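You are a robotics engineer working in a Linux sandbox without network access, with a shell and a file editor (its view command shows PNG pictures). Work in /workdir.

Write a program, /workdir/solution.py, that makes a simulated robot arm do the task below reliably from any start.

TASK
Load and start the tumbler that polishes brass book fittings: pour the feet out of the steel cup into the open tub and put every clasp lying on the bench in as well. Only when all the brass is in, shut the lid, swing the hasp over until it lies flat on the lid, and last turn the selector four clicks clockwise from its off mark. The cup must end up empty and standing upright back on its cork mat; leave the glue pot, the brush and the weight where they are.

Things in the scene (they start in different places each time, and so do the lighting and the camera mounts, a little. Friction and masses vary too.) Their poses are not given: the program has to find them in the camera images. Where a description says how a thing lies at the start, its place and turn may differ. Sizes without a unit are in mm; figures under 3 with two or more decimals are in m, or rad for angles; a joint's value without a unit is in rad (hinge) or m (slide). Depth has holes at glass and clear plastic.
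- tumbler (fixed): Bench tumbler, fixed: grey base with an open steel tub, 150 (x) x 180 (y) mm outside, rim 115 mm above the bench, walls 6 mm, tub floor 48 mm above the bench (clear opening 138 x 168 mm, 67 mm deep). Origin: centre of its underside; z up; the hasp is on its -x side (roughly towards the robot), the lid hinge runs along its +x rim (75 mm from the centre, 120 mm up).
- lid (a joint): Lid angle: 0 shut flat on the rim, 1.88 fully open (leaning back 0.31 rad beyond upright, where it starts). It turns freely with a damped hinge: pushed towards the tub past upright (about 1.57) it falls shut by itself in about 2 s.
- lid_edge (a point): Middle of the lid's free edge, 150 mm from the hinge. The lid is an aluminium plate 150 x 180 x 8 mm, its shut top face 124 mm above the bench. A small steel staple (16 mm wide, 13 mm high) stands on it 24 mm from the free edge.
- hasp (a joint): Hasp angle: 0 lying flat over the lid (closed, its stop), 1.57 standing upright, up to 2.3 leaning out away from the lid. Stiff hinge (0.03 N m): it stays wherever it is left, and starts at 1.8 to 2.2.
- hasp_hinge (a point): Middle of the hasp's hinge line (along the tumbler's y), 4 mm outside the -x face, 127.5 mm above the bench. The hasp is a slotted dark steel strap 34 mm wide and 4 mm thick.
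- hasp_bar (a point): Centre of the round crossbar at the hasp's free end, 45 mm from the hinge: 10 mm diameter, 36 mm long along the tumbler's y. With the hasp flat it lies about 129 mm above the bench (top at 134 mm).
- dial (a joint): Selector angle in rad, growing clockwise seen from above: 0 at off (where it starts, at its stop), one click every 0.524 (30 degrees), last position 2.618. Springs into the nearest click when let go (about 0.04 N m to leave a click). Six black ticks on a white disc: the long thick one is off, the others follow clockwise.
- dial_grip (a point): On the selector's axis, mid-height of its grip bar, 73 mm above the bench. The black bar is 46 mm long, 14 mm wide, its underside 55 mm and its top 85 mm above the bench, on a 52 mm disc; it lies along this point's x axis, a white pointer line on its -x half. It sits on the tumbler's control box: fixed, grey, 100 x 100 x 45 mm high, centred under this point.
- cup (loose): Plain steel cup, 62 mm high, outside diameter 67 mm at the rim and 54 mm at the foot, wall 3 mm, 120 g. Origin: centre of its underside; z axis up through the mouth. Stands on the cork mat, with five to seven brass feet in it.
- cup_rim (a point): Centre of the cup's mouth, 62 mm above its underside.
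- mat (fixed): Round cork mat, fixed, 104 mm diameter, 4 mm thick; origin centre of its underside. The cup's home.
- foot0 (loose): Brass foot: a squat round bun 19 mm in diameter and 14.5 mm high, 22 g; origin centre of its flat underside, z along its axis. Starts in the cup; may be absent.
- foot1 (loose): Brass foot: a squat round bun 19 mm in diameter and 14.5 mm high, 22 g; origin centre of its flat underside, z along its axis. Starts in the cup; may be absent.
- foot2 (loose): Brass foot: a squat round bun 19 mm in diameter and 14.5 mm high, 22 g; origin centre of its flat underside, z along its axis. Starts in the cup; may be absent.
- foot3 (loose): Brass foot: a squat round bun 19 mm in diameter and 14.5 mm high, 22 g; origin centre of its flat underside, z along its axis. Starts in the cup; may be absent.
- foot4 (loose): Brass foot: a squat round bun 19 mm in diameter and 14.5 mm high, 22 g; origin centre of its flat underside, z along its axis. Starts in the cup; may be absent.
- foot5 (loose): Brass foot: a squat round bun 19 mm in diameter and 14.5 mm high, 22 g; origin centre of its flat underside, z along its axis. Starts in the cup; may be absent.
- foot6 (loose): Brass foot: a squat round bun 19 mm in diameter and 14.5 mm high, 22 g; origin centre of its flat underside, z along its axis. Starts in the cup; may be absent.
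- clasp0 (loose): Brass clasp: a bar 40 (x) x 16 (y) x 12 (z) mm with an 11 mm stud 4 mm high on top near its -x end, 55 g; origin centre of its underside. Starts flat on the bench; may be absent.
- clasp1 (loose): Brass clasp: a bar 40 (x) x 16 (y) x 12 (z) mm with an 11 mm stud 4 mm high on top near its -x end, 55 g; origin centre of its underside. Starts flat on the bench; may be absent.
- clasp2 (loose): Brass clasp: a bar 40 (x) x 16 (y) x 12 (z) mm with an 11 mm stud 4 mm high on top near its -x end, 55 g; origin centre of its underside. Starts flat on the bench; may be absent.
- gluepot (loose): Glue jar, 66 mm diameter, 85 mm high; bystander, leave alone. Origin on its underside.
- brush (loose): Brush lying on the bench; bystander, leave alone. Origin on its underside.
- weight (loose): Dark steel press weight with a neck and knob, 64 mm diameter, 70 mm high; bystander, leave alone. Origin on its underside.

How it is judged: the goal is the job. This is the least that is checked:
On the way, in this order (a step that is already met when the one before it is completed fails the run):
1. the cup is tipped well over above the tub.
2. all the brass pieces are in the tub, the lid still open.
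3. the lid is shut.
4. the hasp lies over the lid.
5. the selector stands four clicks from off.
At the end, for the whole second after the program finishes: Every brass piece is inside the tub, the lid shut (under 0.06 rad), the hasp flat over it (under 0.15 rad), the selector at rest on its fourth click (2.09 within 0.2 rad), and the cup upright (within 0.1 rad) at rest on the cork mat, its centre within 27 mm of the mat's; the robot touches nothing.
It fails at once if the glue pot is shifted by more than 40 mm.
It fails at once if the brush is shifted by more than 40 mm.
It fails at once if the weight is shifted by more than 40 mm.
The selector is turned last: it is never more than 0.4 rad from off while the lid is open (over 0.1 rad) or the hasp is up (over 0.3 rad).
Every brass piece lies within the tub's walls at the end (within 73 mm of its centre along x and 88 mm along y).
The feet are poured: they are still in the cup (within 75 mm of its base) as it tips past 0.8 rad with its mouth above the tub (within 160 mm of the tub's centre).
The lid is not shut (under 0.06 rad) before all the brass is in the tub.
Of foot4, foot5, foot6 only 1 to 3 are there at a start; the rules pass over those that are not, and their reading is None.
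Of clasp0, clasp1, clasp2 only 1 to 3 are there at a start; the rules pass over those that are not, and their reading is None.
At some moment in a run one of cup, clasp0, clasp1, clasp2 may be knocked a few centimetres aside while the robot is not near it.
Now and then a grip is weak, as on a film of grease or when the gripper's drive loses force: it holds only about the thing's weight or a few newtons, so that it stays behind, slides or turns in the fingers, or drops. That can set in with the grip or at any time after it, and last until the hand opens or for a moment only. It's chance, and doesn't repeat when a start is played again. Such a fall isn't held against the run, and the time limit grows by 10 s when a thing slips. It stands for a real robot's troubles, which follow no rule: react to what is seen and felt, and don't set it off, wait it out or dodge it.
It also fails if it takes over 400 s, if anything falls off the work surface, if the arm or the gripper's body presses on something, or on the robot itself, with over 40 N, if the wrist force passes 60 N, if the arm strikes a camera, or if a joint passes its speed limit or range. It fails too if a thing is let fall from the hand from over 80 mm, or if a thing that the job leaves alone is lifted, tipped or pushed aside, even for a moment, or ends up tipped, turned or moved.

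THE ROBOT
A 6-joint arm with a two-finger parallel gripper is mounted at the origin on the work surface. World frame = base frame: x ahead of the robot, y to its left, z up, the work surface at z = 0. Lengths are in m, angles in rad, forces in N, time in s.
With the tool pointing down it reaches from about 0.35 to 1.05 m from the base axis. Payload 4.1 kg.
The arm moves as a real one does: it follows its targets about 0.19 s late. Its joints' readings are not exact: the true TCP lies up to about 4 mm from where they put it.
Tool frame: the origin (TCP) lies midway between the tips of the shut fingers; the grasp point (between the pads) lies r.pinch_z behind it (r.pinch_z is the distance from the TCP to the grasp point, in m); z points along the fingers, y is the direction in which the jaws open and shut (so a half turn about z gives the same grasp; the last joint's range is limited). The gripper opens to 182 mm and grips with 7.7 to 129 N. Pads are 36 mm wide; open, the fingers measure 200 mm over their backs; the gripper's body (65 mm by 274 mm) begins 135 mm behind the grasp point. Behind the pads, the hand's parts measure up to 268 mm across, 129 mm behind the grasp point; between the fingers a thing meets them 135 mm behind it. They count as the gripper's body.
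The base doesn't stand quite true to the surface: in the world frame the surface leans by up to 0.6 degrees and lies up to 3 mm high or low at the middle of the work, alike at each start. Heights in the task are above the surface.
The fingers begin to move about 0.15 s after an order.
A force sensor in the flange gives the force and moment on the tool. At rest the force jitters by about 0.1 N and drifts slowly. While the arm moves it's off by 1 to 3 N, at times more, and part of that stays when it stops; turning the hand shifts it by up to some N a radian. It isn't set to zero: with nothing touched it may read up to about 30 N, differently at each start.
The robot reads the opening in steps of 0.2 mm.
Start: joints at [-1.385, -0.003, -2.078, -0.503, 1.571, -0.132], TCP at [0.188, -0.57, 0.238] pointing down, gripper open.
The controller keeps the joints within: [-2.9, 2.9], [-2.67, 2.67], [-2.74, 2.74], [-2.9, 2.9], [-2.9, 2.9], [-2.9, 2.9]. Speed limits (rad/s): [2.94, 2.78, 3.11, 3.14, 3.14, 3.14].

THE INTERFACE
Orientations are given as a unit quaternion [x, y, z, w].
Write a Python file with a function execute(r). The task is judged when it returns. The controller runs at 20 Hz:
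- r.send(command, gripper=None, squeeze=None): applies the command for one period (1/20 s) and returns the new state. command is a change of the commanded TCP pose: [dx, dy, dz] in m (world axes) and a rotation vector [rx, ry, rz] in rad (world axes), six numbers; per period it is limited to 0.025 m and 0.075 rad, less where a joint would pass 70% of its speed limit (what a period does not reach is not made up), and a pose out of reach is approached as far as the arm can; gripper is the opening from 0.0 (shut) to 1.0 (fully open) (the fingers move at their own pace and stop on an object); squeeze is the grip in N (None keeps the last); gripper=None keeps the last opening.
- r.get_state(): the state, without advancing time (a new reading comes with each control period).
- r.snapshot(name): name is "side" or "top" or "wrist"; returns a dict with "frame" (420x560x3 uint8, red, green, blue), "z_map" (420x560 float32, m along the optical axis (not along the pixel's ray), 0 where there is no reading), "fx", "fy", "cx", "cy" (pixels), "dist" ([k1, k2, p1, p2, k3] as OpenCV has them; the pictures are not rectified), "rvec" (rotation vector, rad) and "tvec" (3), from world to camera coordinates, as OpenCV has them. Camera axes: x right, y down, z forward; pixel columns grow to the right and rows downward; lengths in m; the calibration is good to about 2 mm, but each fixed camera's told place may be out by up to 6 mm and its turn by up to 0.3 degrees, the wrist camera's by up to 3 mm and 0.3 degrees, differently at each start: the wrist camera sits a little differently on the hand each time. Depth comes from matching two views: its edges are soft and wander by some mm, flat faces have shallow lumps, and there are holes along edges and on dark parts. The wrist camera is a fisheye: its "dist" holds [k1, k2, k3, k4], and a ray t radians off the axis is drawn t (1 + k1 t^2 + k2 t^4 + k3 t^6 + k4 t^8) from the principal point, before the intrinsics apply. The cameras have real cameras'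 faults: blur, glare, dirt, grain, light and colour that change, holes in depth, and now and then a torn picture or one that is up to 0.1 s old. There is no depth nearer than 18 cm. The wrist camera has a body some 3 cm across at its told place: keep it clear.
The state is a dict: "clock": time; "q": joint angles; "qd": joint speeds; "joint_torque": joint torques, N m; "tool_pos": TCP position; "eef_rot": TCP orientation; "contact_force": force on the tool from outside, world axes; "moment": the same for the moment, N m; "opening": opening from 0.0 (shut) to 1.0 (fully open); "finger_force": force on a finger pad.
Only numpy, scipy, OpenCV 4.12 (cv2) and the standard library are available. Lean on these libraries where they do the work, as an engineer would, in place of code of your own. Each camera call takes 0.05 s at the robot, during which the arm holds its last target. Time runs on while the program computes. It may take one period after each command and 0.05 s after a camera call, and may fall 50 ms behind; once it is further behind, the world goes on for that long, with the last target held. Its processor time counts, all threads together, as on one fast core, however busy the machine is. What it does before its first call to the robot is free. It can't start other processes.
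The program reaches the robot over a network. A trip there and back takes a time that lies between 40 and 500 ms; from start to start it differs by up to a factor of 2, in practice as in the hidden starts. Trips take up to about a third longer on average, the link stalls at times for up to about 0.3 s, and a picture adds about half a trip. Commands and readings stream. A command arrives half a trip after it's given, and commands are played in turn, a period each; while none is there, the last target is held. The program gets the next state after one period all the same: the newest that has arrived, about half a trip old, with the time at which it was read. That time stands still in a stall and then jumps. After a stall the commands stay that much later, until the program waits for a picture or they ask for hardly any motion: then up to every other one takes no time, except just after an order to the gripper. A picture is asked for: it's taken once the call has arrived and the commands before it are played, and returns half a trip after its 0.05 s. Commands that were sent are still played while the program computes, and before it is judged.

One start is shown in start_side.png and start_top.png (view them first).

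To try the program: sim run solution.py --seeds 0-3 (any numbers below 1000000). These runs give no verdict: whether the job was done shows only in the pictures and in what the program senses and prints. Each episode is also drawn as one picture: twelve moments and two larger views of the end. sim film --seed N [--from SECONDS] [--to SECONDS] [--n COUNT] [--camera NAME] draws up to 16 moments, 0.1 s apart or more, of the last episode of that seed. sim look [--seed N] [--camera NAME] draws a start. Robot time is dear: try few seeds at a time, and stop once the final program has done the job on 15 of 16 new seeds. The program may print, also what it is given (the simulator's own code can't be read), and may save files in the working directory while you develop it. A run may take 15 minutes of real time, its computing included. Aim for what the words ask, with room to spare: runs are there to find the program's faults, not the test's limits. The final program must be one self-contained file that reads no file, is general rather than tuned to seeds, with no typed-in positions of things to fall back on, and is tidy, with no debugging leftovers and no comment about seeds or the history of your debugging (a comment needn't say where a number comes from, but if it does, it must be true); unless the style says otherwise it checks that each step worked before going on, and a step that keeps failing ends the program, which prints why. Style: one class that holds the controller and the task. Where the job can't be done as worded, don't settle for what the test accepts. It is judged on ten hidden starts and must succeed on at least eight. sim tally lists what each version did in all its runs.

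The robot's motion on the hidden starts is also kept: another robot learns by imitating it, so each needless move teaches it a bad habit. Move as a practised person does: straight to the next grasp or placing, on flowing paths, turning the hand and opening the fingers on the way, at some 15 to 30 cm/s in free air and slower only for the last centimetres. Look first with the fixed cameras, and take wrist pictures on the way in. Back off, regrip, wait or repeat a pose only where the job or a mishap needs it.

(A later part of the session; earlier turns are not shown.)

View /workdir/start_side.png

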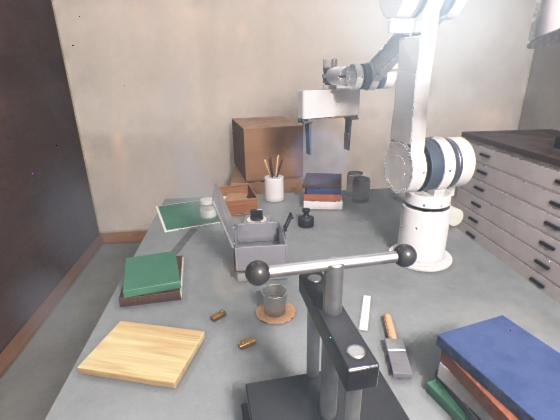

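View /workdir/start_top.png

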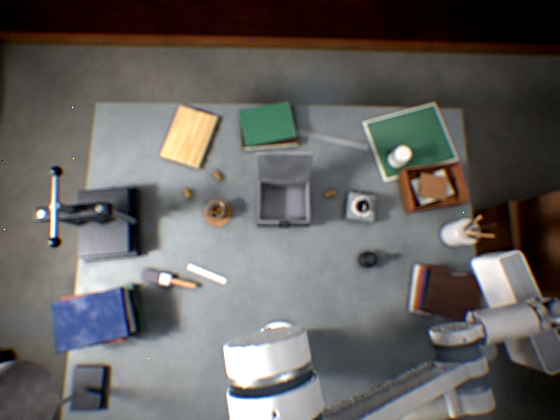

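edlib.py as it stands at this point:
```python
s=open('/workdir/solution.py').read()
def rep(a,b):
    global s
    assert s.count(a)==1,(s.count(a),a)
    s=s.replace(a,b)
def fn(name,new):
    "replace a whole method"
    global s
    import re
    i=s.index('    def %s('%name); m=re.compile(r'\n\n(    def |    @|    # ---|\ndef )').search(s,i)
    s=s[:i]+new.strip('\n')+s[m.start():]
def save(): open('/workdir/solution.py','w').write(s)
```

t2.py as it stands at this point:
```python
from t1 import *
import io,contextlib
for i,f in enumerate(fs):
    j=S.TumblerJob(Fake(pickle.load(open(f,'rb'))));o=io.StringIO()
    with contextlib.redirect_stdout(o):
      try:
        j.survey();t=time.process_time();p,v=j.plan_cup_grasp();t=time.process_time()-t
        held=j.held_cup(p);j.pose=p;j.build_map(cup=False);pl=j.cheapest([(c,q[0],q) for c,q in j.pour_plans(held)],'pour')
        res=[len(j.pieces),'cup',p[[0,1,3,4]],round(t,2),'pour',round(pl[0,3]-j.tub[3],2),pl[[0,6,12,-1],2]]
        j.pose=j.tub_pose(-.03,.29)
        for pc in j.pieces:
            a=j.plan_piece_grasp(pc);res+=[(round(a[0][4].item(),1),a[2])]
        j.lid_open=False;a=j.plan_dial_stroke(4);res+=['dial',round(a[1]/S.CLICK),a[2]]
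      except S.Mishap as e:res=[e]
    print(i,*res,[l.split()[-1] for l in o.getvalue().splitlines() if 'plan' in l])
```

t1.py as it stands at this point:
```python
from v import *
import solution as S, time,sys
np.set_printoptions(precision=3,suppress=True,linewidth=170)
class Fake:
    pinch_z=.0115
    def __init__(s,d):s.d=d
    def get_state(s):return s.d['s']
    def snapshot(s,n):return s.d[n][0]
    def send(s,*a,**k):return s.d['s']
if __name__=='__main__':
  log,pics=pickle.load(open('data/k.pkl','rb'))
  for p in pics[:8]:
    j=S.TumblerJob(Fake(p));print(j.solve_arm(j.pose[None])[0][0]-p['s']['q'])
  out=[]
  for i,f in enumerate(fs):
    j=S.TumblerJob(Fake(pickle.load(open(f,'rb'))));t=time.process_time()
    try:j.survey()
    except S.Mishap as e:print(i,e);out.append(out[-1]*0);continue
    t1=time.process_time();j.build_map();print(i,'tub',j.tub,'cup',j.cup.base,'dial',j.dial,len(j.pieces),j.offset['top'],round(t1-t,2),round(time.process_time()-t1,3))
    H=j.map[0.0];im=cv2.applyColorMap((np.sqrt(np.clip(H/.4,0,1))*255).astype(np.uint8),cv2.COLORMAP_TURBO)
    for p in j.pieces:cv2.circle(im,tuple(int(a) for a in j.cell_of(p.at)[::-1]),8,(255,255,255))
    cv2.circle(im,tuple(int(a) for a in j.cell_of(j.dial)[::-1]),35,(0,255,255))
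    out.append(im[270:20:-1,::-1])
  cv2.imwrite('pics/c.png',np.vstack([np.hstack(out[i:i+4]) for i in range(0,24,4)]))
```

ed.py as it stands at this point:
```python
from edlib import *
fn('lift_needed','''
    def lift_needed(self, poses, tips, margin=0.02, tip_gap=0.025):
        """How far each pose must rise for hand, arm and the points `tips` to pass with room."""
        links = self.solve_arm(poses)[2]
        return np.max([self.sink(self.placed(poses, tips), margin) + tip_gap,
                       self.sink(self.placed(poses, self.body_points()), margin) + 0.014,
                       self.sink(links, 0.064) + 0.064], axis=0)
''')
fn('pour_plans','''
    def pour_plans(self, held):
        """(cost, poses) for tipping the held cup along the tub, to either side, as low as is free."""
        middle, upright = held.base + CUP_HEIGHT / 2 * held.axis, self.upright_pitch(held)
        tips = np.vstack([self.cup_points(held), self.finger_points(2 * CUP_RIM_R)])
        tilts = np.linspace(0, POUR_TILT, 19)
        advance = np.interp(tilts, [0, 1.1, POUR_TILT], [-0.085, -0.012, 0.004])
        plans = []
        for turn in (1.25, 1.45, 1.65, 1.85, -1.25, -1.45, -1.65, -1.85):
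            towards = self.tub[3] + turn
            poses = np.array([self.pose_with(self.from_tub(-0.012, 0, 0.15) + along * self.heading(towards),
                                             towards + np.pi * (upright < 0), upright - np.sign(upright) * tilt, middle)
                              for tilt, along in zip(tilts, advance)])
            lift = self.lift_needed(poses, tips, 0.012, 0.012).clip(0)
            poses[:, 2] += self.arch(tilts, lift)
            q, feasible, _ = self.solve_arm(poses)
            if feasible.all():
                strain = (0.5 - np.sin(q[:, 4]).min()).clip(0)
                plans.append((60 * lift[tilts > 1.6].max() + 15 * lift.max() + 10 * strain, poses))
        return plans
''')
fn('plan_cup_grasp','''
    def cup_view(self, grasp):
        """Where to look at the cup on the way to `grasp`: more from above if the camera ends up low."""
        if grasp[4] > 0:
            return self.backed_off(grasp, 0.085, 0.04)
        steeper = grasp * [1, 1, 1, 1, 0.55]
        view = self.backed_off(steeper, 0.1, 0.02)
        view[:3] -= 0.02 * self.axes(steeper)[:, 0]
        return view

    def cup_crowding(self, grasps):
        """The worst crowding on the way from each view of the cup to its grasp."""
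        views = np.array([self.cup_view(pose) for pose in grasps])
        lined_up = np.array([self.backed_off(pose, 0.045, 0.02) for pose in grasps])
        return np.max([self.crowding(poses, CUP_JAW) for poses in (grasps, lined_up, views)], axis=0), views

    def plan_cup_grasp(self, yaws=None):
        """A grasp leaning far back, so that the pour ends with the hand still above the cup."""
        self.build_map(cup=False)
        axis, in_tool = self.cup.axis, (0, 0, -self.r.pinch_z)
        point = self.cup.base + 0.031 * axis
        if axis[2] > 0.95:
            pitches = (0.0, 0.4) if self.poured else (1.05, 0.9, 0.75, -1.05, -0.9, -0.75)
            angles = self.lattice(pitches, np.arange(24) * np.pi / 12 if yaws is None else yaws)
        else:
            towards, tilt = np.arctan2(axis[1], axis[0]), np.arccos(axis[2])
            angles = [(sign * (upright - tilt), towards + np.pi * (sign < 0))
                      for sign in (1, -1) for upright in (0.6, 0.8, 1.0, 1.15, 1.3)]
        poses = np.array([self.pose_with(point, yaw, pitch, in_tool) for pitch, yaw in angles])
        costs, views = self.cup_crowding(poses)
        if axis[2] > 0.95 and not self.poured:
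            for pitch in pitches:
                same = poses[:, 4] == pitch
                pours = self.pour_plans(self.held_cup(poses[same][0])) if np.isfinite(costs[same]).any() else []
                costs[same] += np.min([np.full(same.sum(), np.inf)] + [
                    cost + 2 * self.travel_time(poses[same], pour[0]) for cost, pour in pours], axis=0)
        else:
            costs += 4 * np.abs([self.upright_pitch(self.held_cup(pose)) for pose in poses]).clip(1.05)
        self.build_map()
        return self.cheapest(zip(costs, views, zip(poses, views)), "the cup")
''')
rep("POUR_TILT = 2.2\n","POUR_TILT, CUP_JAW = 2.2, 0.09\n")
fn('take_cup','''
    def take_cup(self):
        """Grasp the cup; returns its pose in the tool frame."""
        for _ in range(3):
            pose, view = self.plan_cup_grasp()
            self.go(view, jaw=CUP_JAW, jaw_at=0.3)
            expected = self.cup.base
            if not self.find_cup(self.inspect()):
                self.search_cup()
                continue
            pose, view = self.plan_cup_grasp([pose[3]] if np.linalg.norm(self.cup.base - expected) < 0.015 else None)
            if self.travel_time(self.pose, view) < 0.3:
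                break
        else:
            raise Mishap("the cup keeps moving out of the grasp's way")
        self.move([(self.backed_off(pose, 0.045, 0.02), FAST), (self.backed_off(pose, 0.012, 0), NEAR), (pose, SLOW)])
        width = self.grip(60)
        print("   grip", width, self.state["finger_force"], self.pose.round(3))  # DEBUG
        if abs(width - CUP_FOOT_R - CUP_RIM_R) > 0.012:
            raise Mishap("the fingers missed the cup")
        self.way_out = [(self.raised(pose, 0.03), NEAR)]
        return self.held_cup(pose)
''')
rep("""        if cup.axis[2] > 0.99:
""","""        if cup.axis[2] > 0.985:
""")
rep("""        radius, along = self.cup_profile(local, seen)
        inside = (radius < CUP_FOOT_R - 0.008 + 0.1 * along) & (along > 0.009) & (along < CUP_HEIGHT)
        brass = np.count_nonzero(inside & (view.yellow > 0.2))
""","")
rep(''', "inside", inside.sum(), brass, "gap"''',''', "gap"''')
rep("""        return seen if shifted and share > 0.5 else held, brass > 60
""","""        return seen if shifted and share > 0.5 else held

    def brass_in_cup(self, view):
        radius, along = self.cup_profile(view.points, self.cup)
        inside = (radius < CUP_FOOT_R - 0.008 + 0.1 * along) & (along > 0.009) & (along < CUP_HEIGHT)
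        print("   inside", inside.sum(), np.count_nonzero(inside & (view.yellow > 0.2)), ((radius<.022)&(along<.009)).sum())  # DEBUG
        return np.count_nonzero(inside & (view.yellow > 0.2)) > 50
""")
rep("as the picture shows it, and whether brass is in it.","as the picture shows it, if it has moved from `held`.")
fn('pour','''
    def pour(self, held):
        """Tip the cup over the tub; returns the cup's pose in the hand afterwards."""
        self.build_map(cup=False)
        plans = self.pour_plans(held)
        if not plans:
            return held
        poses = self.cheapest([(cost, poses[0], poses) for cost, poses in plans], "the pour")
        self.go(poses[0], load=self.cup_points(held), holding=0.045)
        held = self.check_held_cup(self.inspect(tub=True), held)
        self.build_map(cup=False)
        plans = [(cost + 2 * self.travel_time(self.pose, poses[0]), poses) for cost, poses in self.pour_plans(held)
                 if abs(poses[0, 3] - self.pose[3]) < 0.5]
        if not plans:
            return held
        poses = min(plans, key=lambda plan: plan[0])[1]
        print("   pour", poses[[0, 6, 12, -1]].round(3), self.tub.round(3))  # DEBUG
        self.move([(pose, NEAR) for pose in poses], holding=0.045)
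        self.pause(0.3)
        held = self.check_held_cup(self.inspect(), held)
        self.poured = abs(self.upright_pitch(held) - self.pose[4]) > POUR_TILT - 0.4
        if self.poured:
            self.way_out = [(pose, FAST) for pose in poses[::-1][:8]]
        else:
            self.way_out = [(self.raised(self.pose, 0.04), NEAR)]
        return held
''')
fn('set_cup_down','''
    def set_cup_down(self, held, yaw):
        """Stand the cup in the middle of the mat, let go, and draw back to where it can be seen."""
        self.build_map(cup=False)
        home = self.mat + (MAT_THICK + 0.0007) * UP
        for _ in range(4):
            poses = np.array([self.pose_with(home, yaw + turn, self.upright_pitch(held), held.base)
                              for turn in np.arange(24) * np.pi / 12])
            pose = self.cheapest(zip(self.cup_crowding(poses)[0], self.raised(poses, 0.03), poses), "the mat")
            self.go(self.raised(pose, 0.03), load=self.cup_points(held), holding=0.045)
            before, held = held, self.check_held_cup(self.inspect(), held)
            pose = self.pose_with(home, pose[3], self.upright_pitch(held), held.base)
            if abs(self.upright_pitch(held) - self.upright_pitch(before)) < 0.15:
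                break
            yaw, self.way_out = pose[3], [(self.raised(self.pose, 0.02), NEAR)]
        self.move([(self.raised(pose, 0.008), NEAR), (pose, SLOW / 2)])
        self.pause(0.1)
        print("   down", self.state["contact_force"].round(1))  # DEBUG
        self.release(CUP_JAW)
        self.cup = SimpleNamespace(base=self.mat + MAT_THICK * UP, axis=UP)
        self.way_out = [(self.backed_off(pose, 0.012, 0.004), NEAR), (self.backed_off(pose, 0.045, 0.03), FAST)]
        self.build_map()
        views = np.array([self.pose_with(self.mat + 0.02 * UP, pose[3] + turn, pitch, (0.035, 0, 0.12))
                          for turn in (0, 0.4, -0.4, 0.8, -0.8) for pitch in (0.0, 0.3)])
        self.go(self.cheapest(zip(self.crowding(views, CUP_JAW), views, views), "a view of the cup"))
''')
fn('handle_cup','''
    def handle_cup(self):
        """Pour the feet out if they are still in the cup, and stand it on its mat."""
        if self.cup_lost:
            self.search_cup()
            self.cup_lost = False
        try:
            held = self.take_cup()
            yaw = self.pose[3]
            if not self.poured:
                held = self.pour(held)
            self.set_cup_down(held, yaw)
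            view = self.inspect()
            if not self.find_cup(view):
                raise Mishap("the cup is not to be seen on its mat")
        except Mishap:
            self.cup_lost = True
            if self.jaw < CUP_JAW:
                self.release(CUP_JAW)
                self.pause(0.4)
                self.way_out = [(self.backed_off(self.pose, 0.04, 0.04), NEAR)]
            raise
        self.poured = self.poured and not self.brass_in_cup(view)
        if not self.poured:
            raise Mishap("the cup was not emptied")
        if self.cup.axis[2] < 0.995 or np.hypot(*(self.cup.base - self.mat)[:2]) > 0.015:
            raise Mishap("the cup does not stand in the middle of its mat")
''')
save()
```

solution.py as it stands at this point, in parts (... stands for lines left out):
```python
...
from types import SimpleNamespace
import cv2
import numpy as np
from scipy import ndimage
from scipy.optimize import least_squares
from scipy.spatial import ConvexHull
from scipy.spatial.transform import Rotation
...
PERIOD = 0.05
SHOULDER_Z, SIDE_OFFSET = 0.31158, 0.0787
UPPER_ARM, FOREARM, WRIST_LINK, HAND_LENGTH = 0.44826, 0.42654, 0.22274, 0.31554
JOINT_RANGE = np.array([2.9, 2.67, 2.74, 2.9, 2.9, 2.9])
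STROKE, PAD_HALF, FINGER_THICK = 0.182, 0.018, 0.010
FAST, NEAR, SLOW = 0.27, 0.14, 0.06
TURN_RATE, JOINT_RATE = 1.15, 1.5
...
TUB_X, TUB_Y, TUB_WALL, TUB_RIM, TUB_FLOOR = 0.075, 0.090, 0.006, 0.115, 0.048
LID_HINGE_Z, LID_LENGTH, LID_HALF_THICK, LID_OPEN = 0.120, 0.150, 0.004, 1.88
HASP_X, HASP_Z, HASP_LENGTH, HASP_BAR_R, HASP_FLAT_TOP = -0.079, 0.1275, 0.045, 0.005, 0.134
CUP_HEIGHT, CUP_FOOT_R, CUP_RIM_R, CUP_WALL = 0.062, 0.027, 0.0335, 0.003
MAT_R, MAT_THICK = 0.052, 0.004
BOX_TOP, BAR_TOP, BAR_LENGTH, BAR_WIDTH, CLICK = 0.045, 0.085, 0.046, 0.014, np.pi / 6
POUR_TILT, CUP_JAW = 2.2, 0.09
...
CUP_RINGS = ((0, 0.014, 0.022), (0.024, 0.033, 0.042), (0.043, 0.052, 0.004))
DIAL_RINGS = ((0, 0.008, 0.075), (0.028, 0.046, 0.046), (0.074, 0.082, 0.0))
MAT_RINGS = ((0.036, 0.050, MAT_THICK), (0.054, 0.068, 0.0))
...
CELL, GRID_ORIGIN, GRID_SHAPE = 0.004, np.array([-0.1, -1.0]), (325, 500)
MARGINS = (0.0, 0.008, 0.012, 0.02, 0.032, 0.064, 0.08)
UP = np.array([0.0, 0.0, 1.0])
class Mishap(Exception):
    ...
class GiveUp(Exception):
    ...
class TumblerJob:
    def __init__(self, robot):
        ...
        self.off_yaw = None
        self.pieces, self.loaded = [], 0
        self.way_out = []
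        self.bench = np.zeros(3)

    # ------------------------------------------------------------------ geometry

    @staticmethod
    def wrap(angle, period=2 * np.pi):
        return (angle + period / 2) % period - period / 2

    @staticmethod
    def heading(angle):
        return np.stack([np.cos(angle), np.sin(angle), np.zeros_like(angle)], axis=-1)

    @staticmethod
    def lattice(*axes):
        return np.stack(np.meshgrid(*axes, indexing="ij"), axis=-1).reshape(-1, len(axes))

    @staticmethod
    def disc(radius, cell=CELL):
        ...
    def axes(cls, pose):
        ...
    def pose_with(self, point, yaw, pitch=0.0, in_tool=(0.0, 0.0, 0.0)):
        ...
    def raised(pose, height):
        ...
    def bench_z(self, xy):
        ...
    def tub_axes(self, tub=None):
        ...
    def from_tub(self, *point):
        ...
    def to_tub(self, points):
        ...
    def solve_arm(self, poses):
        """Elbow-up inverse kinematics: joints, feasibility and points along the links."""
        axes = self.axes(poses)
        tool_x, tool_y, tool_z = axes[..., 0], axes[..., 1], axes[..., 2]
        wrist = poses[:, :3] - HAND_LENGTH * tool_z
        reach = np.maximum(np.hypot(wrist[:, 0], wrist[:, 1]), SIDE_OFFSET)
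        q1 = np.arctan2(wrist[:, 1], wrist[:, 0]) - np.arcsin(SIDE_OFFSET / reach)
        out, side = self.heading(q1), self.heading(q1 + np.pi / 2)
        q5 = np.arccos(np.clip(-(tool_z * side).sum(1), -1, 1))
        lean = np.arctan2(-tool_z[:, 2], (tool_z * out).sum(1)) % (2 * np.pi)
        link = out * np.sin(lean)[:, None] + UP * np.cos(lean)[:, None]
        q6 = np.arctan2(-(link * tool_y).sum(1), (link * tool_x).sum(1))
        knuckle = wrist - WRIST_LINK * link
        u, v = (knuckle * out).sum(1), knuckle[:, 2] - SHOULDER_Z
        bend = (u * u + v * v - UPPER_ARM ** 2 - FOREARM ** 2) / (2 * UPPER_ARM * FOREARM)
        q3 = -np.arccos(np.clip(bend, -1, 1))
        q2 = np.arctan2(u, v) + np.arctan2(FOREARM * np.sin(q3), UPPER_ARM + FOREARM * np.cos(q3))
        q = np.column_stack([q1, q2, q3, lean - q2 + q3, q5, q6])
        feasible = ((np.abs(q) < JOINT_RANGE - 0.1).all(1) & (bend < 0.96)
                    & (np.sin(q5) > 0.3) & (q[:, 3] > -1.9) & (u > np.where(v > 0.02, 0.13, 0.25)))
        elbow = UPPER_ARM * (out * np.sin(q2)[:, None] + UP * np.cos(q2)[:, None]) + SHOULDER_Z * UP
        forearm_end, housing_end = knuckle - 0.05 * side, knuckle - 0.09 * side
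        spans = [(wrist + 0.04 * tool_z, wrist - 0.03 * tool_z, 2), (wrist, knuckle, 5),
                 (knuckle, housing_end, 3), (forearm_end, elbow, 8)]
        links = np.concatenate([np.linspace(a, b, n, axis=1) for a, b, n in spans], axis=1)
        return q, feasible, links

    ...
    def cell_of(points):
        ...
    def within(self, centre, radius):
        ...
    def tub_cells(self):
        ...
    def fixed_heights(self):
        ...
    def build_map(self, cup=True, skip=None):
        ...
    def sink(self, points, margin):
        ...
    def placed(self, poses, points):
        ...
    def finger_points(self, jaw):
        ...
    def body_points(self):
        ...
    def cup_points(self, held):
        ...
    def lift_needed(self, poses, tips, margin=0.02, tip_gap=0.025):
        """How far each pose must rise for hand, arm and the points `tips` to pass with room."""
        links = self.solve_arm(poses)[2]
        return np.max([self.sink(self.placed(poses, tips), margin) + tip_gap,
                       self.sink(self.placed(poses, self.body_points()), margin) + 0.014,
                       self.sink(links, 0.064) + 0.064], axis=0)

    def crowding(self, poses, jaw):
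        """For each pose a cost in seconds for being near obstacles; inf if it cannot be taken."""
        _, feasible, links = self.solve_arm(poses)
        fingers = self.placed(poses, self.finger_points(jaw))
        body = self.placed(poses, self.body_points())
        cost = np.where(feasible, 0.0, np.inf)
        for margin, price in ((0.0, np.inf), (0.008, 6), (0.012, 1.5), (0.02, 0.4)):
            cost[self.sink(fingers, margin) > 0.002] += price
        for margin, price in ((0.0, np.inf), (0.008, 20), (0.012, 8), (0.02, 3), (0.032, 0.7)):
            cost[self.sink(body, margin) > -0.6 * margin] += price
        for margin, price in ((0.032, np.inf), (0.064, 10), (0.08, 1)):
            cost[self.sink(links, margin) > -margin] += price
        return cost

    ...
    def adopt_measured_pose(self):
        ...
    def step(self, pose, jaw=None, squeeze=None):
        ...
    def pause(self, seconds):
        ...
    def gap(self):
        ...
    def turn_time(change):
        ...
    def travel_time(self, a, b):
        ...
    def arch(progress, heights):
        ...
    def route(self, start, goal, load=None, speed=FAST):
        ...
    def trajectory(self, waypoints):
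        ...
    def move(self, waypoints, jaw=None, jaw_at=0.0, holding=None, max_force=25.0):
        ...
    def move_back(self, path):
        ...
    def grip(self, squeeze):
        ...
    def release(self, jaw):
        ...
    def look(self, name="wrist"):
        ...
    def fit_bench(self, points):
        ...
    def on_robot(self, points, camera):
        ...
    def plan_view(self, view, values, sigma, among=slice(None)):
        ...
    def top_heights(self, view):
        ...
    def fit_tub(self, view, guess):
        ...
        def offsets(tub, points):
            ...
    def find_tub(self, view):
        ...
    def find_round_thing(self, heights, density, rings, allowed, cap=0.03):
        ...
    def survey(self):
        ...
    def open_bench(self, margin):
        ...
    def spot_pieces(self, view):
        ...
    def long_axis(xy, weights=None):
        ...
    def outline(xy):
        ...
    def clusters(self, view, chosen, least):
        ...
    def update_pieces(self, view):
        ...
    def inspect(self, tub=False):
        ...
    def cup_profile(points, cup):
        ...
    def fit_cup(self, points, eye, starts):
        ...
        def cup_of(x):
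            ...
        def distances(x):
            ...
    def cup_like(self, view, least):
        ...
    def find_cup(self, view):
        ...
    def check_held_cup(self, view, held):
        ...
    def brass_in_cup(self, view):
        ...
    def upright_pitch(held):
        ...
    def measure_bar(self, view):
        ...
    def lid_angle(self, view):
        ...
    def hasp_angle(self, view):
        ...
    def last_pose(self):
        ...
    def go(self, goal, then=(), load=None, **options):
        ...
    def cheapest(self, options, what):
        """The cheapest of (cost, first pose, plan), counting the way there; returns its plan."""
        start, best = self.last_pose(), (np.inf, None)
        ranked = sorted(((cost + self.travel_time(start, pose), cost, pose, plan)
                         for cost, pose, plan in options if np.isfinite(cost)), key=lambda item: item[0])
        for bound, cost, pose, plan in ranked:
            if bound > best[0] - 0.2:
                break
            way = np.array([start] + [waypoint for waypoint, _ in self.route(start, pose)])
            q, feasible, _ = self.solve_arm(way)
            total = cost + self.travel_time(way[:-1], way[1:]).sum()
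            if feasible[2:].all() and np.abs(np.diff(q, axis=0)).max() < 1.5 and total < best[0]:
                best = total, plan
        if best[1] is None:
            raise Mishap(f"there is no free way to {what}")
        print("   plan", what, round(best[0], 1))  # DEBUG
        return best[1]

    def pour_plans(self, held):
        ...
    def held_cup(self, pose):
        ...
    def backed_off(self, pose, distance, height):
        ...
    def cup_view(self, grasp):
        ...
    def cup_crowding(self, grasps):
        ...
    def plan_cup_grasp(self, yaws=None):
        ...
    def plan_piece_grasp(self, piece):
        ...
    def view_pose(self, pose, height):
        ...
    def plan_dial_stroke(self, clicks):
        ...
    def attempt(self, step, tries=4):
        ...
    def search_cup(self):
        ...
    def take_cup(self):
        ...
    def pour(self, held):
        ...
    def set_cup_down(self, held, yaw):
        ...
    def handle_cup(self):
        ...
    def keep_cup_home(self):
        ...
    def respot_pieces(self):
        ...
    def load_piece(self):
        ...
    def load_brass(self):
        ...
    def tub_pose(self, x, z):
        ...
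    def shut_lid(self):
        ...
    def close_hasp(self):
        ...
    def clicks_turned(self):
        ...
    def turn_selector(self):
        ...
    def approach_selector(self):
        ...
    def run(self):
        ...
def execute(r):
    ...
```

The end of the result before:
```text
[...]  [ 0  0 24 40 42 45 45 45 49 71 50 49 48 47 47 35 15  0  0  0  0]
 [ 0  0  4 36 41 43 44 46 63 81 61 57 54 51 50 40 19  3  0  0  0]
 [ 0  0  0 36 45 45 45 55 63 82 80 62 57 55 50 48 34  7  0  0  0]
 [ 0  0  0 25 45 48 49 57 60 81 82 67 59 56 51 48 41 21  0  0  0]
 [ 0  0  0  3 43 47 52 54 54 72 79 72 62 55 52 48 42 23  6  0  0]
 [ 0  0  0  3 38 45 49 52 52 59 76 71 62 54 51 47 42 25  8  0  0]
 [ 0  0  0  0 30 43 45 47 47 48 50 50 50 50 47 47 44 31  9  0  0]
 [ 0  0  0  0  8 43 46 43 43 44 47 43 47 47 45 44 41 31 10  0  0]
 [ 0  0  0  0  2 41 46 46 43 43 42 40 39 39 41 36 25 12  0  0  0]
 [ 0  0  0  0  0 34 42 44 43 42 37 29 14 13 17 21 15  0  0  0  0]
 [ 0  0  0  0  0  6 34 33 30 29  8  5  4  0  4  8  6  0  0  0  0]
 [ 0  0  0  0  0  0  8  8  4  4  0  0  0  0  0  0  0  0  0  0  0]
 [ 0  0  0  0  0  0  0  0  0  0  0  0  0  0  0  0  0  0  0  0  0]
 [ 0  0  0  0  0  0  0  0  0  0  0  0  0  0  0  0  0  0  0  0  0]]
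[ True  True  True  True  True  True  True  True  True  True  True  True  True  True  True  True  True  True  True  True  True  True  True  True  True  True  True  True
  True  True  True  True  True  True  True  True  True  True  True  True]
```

```bash
cd /workdir; cat > ed.py <<'E'
from edlib import *
rep("""        feasible = ((np.abs(q) < JOINT_RANGE - 0.1).all(1) & (bend < 0.96)
                    & (np.sin(q5) > 0.3) & (q[:, 3] > -1.9) & (u > np.where(v > 0.02, 0.13, 0.25)))
""","""        slack = np.min([(JOINT_RANGE - 0.05 - np.abs(q)).min(1) / 0.25, (0.97 - bend) / 0.1, (np.sin(q5) - 0.25) / 0.2,
                        (q[:, 3] + 2.0) / 0.3, (u - np.interp(v, [-0.08, 0.04], [0.22, 0.11])) / 0.06], axis=0)
""")
rep('"""Elbow-up inverse kinematics: joints, feasibility and points along the links."""','''"""Elbow-up inverse kinematics: the joints, their slack and points along the links.

        Slack is 0 at a joint limit, full stretch, the wrist's singularity or the
        arm's own base, and 1 or more comfortably far from all of them.
        """''')
rep("return q, feasible, links","return q, slack, links")
rep("_, feasible, links = self.solve_arm(poses)","_, slack, links = self.solve_arm(poses)")
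rep("cost = np.where(feasible, 0.0, np.inf)","cost = self.strain(slack)")
rep("    def crowding(self","""    @staticmethod
    def strain(slack):
        return np.where(slack > 0, 5 * (1 - slack).clip(0) ** 2, np.inf)

    def crowding(self""")
rep("""            q, feasible, _ = self.solve_arm(way)""","""            q, slack, _ = self.solve_arm(way)""")
rep("if feasible[2:].all() and","if slack[2:].min() > 0 and")
rep("""            q, feasible, _ = self.solve_arm(poses)
            if feasible.all():
                strain = (0.5 - np.sin(q[:, 4]).min()).clip(0)
                plans.append((60 * lift[tilts > 1.6].max() + 15 * lift.max() + 10 * strain, poses))
""","""            strain = self.strain(self.solve_arm(poses)[1]).max()
            if np.isfinite(strain):
                plans.append((60 * lift[tilts > 1.6].max() + 15 * lift.max() + strain, poses))
""")
rep("""                costs[same] += np.min([np.full(same.sum(), np.inf)] + [
                    cost + 2 * self.travel_time(poses[same], pour[0]) for cost, pour in pours], axis=0)
""","""                carries = [np.full(same.sum(), np.inf)]
                for cost, pour in pours:
                    slack = self.solve_arm(np.linspace(poses[same], pour[0], 8).reshape(-1, 5))[1]
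                    carries.append(cost + 2 * self.travel_time(poses[same], pour[0])
                                   + self.strain(slack).reshape(8, -1).max(0))
                costs[same] += np.min(carries, axis=0) + 3 * (1.05 - abs(pitch))
""")
save()
E
python3 ed.py;OMP_NUM_THREADS=1 python3 t2.py
cat > t3.py <<'E'
from t1 import *
j=S.TumblerJob(Fake(pickle.load(open(fs[19],'rb'))));j.survey();print(j.dial,j.bar_yaw)
j.lid_open=False;j.build_map();j.pose=j.tub_pose(-.03,.29)
print([(j.cells[tuple(c)],j.clutter[tuple(c)]) for c in np.argwhere(j.within(j.dial,.3)&(j.clutter>.1))][:20])
E
python3 t3.py
```

```text
0 1 cup [ 0.514  0.325  0.262 -1.05 ] 0.1 pour 1.49 [0.154 0.16  0.171 0.147] (0.0, 0.04) dial 4 0.014 ['9.9', '4.9', '2.1', '2.5']
1 1 cup [ 0.459  0.361 -1.047 -1.05 ] 0.15 pour -1.49 [0.152 0.159 0.171 0.146] (0.0, 0.04) dial 4 0.014 ['11.6', '6.0', '2.3', '4.0']
2 3 cup [ 0.421  0.185  0.785 -1.05 ] 0.16 pour 1.49 [0.16  0.166 0.178 0.152] (0.0, 0.04) (0.0, 0.064) (0.0, 0.04) dial 4 0.014 ['8.5', '3.8', '2.2', '4.2', '2.2', '2.5']
3 3 cup [ 0.571  0.199  1.047 -1.05 ] 0.16 pour 1.49 [0.15  0.156 0.167 0.142] (0.0, 0.04) (0.0, 0.04) (0.0, 0.064) dial 4 0.014 ['8.2', '3.5', '2.5', '2.1', '3.8', '2.8']
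4 1 cup [ 0.399 -0.211 -1.047 -1.05 ] 0.15 pour -1.49 [0.15  0.157 0.169 0.144] (0.0, 0.04) dial 2 0.046 ['7.7', '4.1', '2.4', '9.8']
5 1 cup [ 0.38  -0.207 -1.571 -0.9  ] 0.15 pour -1.49 [0.147 0.157 0.173 0.144] (0.0, 0.052000000000000005) dial 2 0.046 ['7.5', '4.5', '4.4', '9.6']
6 2 cup [ 0.49  -0.33   0.785  0.75 ] 0.15 pour 1.65 [0.154 0.168 0.186 0.153] (0.0, 0.04) (0.0, 0.052000000000000005) dial 4 0.014 ['8.3', '3.7', '2.1', '6.3', '1.3']
7 2 cup [ 0.522  0.353  0.262 -1.05 ] 0.15 pour 1.49 [0.153 0.159 0.17  0.146] (0.0, 0.04) (0.0, 0.04) dial 4 0.014 ['10.4', '5.0', '3.0', '1.8', '2.0']
8 3 cup [ 0.465  0.249  0.785 -1.05 ] 0.16 pour 1.69 [0.155 0.169 0.189 0.19 ] (0.0, 0.04) (-0.2, 0.064) (0.0, 0.04) dial 4 0.014 ['10.7', '5.6', '1.7', '6.1', '2.2', '2.5']
9 3 cup [ 0.517 -0.235 -2.094 -1.05 ] 0.16 pour -1.49 [0.153 0.16  0.172 0.147] (0.0, 0.064) (0.0, 0.028) (0.0, 0.064) dial 4 0.014 ['6.8', '3.9', '4.2', '3.4', '6.0', '1.3']
10 1 cup [ 0.51  -0.388 -1.833  0.75 ] 0.15 pour -1.65 [0.147 0.16  0.177 0.145] (0.0, 0.04) dial 2 0.046 ['8.9', '4.4', '2.7', '9.4']
11 3 cup [ 0.321 -0.391 -2.356  1.05 ] 0.16 pour -1.65 [0.168 0.167 0.171 0.143] (0.0, 0.064) (-0.2, 0.052000000000000005) (0.0, 0.04) dial 3 0.046 ['9.4', '5.3', '4.5', '11.2', '2.6', '8.9']
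12 3 cup [ 0.342 -0.378 -2.356  0.9  ] 0.16 pour -1.85 [0.155 0.166 0.174 0.175] (0.0, 0.064) (0.0, 0.04) (-0.2, 0.064) dial 4 0.014 ['9.4', '5.1', '4.2', '1.6', '14.7', '1.7']
13 3 cup [ 0.417  0.225  0.785 -1.05 ] 0.16 pour 1.49 [0.156 0.162 0.173 0.149] (0.0, 0.04) (0.0, 0.04) (0.0, 0.064) dial 4 0.014 ['8.8', '4.1', '2.2', '2.4', '3.9', '3.1']
14 3 cup [ 0.412 -0.271 -1.571 -0.9  ] 0.16 pour -1.49 [0.153 0.163 0.179 0.15 ] (0.0, 0.04) (0.0, 0.04) (0.0, 0.064) dial 4 0.014 ['6.5', '3.8', '2.9', '2.7', '5.8', '2.6']
15 3 cup [ 0.494  0.404 -0.    -1.05 ] 0.16 pour 1.49 [0.155 0.16  0.172 0.147] (0.0, 0.04) (0.0, 0.04) (0.0, 0.04) dial 4 0.014 ['10.5', '4.5', '1.9', '2.0', '2.2', '1.3']
16 1 cup [ 0.314 -0.376  0.    -1.05 ] 0.14 pour -1.49 [0.154 0.161 0.173 0.147] (0.0, 0.04) dial 4 0.014 ['8.3', '4.7', '2.3', '1.3']
17 2 cup [ 0.559  0.255  1.047 -1.05 ] 0.15 pour 1.49 [0.153 0.159 0.17  0.146] (0.0, 0.04) (0.0, 0.04) dial 4 0.014 ['8.2', '3.5', '2.2', '2.3', '1.4']
18 2 cup [ 0.45  -0.339 -1.309 -0.9  ] 0.15 pour -1.49 [0.152 0.162 0.178 0.149] (0.0, 0.04) (-0.2, 0.028) dial 4 0.014 ['6.7', '4.0', '2.2', '7.1', '1.3']
19 3 cup [ 0.513 -0.243 -2.094 -1.05 ] 0.16 pour -1.49 [0.152 0.159 0.171 0.146] (0.0, 0.04) (0.0, 0.04) (0.0, 0.064) dial 4 0.014 ['6.5', '3.9', '1.8', '2.6', '4.7', '4.6']
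20 2 cup [ 0.467  0.295  0.524 -1.05 ] 0.13 pour 1.49 [0.148 0.154 0.165 0.141] (-0.2, 0.064) (0.0, 0.04) dial 4 0.014 ['9.1', '3.9', '9.6', '3.0', '1.3']
21 3 cup [ 0.563  0.199  1.047 -1.05 ] 0.16 pour 1.49 [0.154 0.16  0.171 0.147] (0.2, 0.04) (0.0, 0.04) (0.0, 0.04) dial 4 0.014 ['8.2', '3.6', '3.7', '2.5', '2.3', '3.2']
22 3 cup [ 0.47   0.368  0.    -1.05 ] 0.13 pour 1.29 [0.158 0.17  0.179 0.193] (0.0, 0.04) (0.0, 0.04) (0.0, 0.064) dial 4 0.014 ['12.9', '7.4', '2.4', '2.0', '4.2', '1.2']
23 3 cup [ 0.405 -0.213 -0.785 -1.05 ] 0.16 pour -1.29 [0.154 0.165 0.169 0.168] (0.0, 0.04) (0.0, 0.04) (0.0, 0.04) dial 4 0.014 ['5.9', '3.7', '3.0', '1.8', '2.8', '2.1']
   bar [0.38  0.211] 0.486 -2.73 0.0478 0.0182 61 [0.38  0.212 0.002]
[0.38  0.211 0.001] 0.4858679748014105
[]
```

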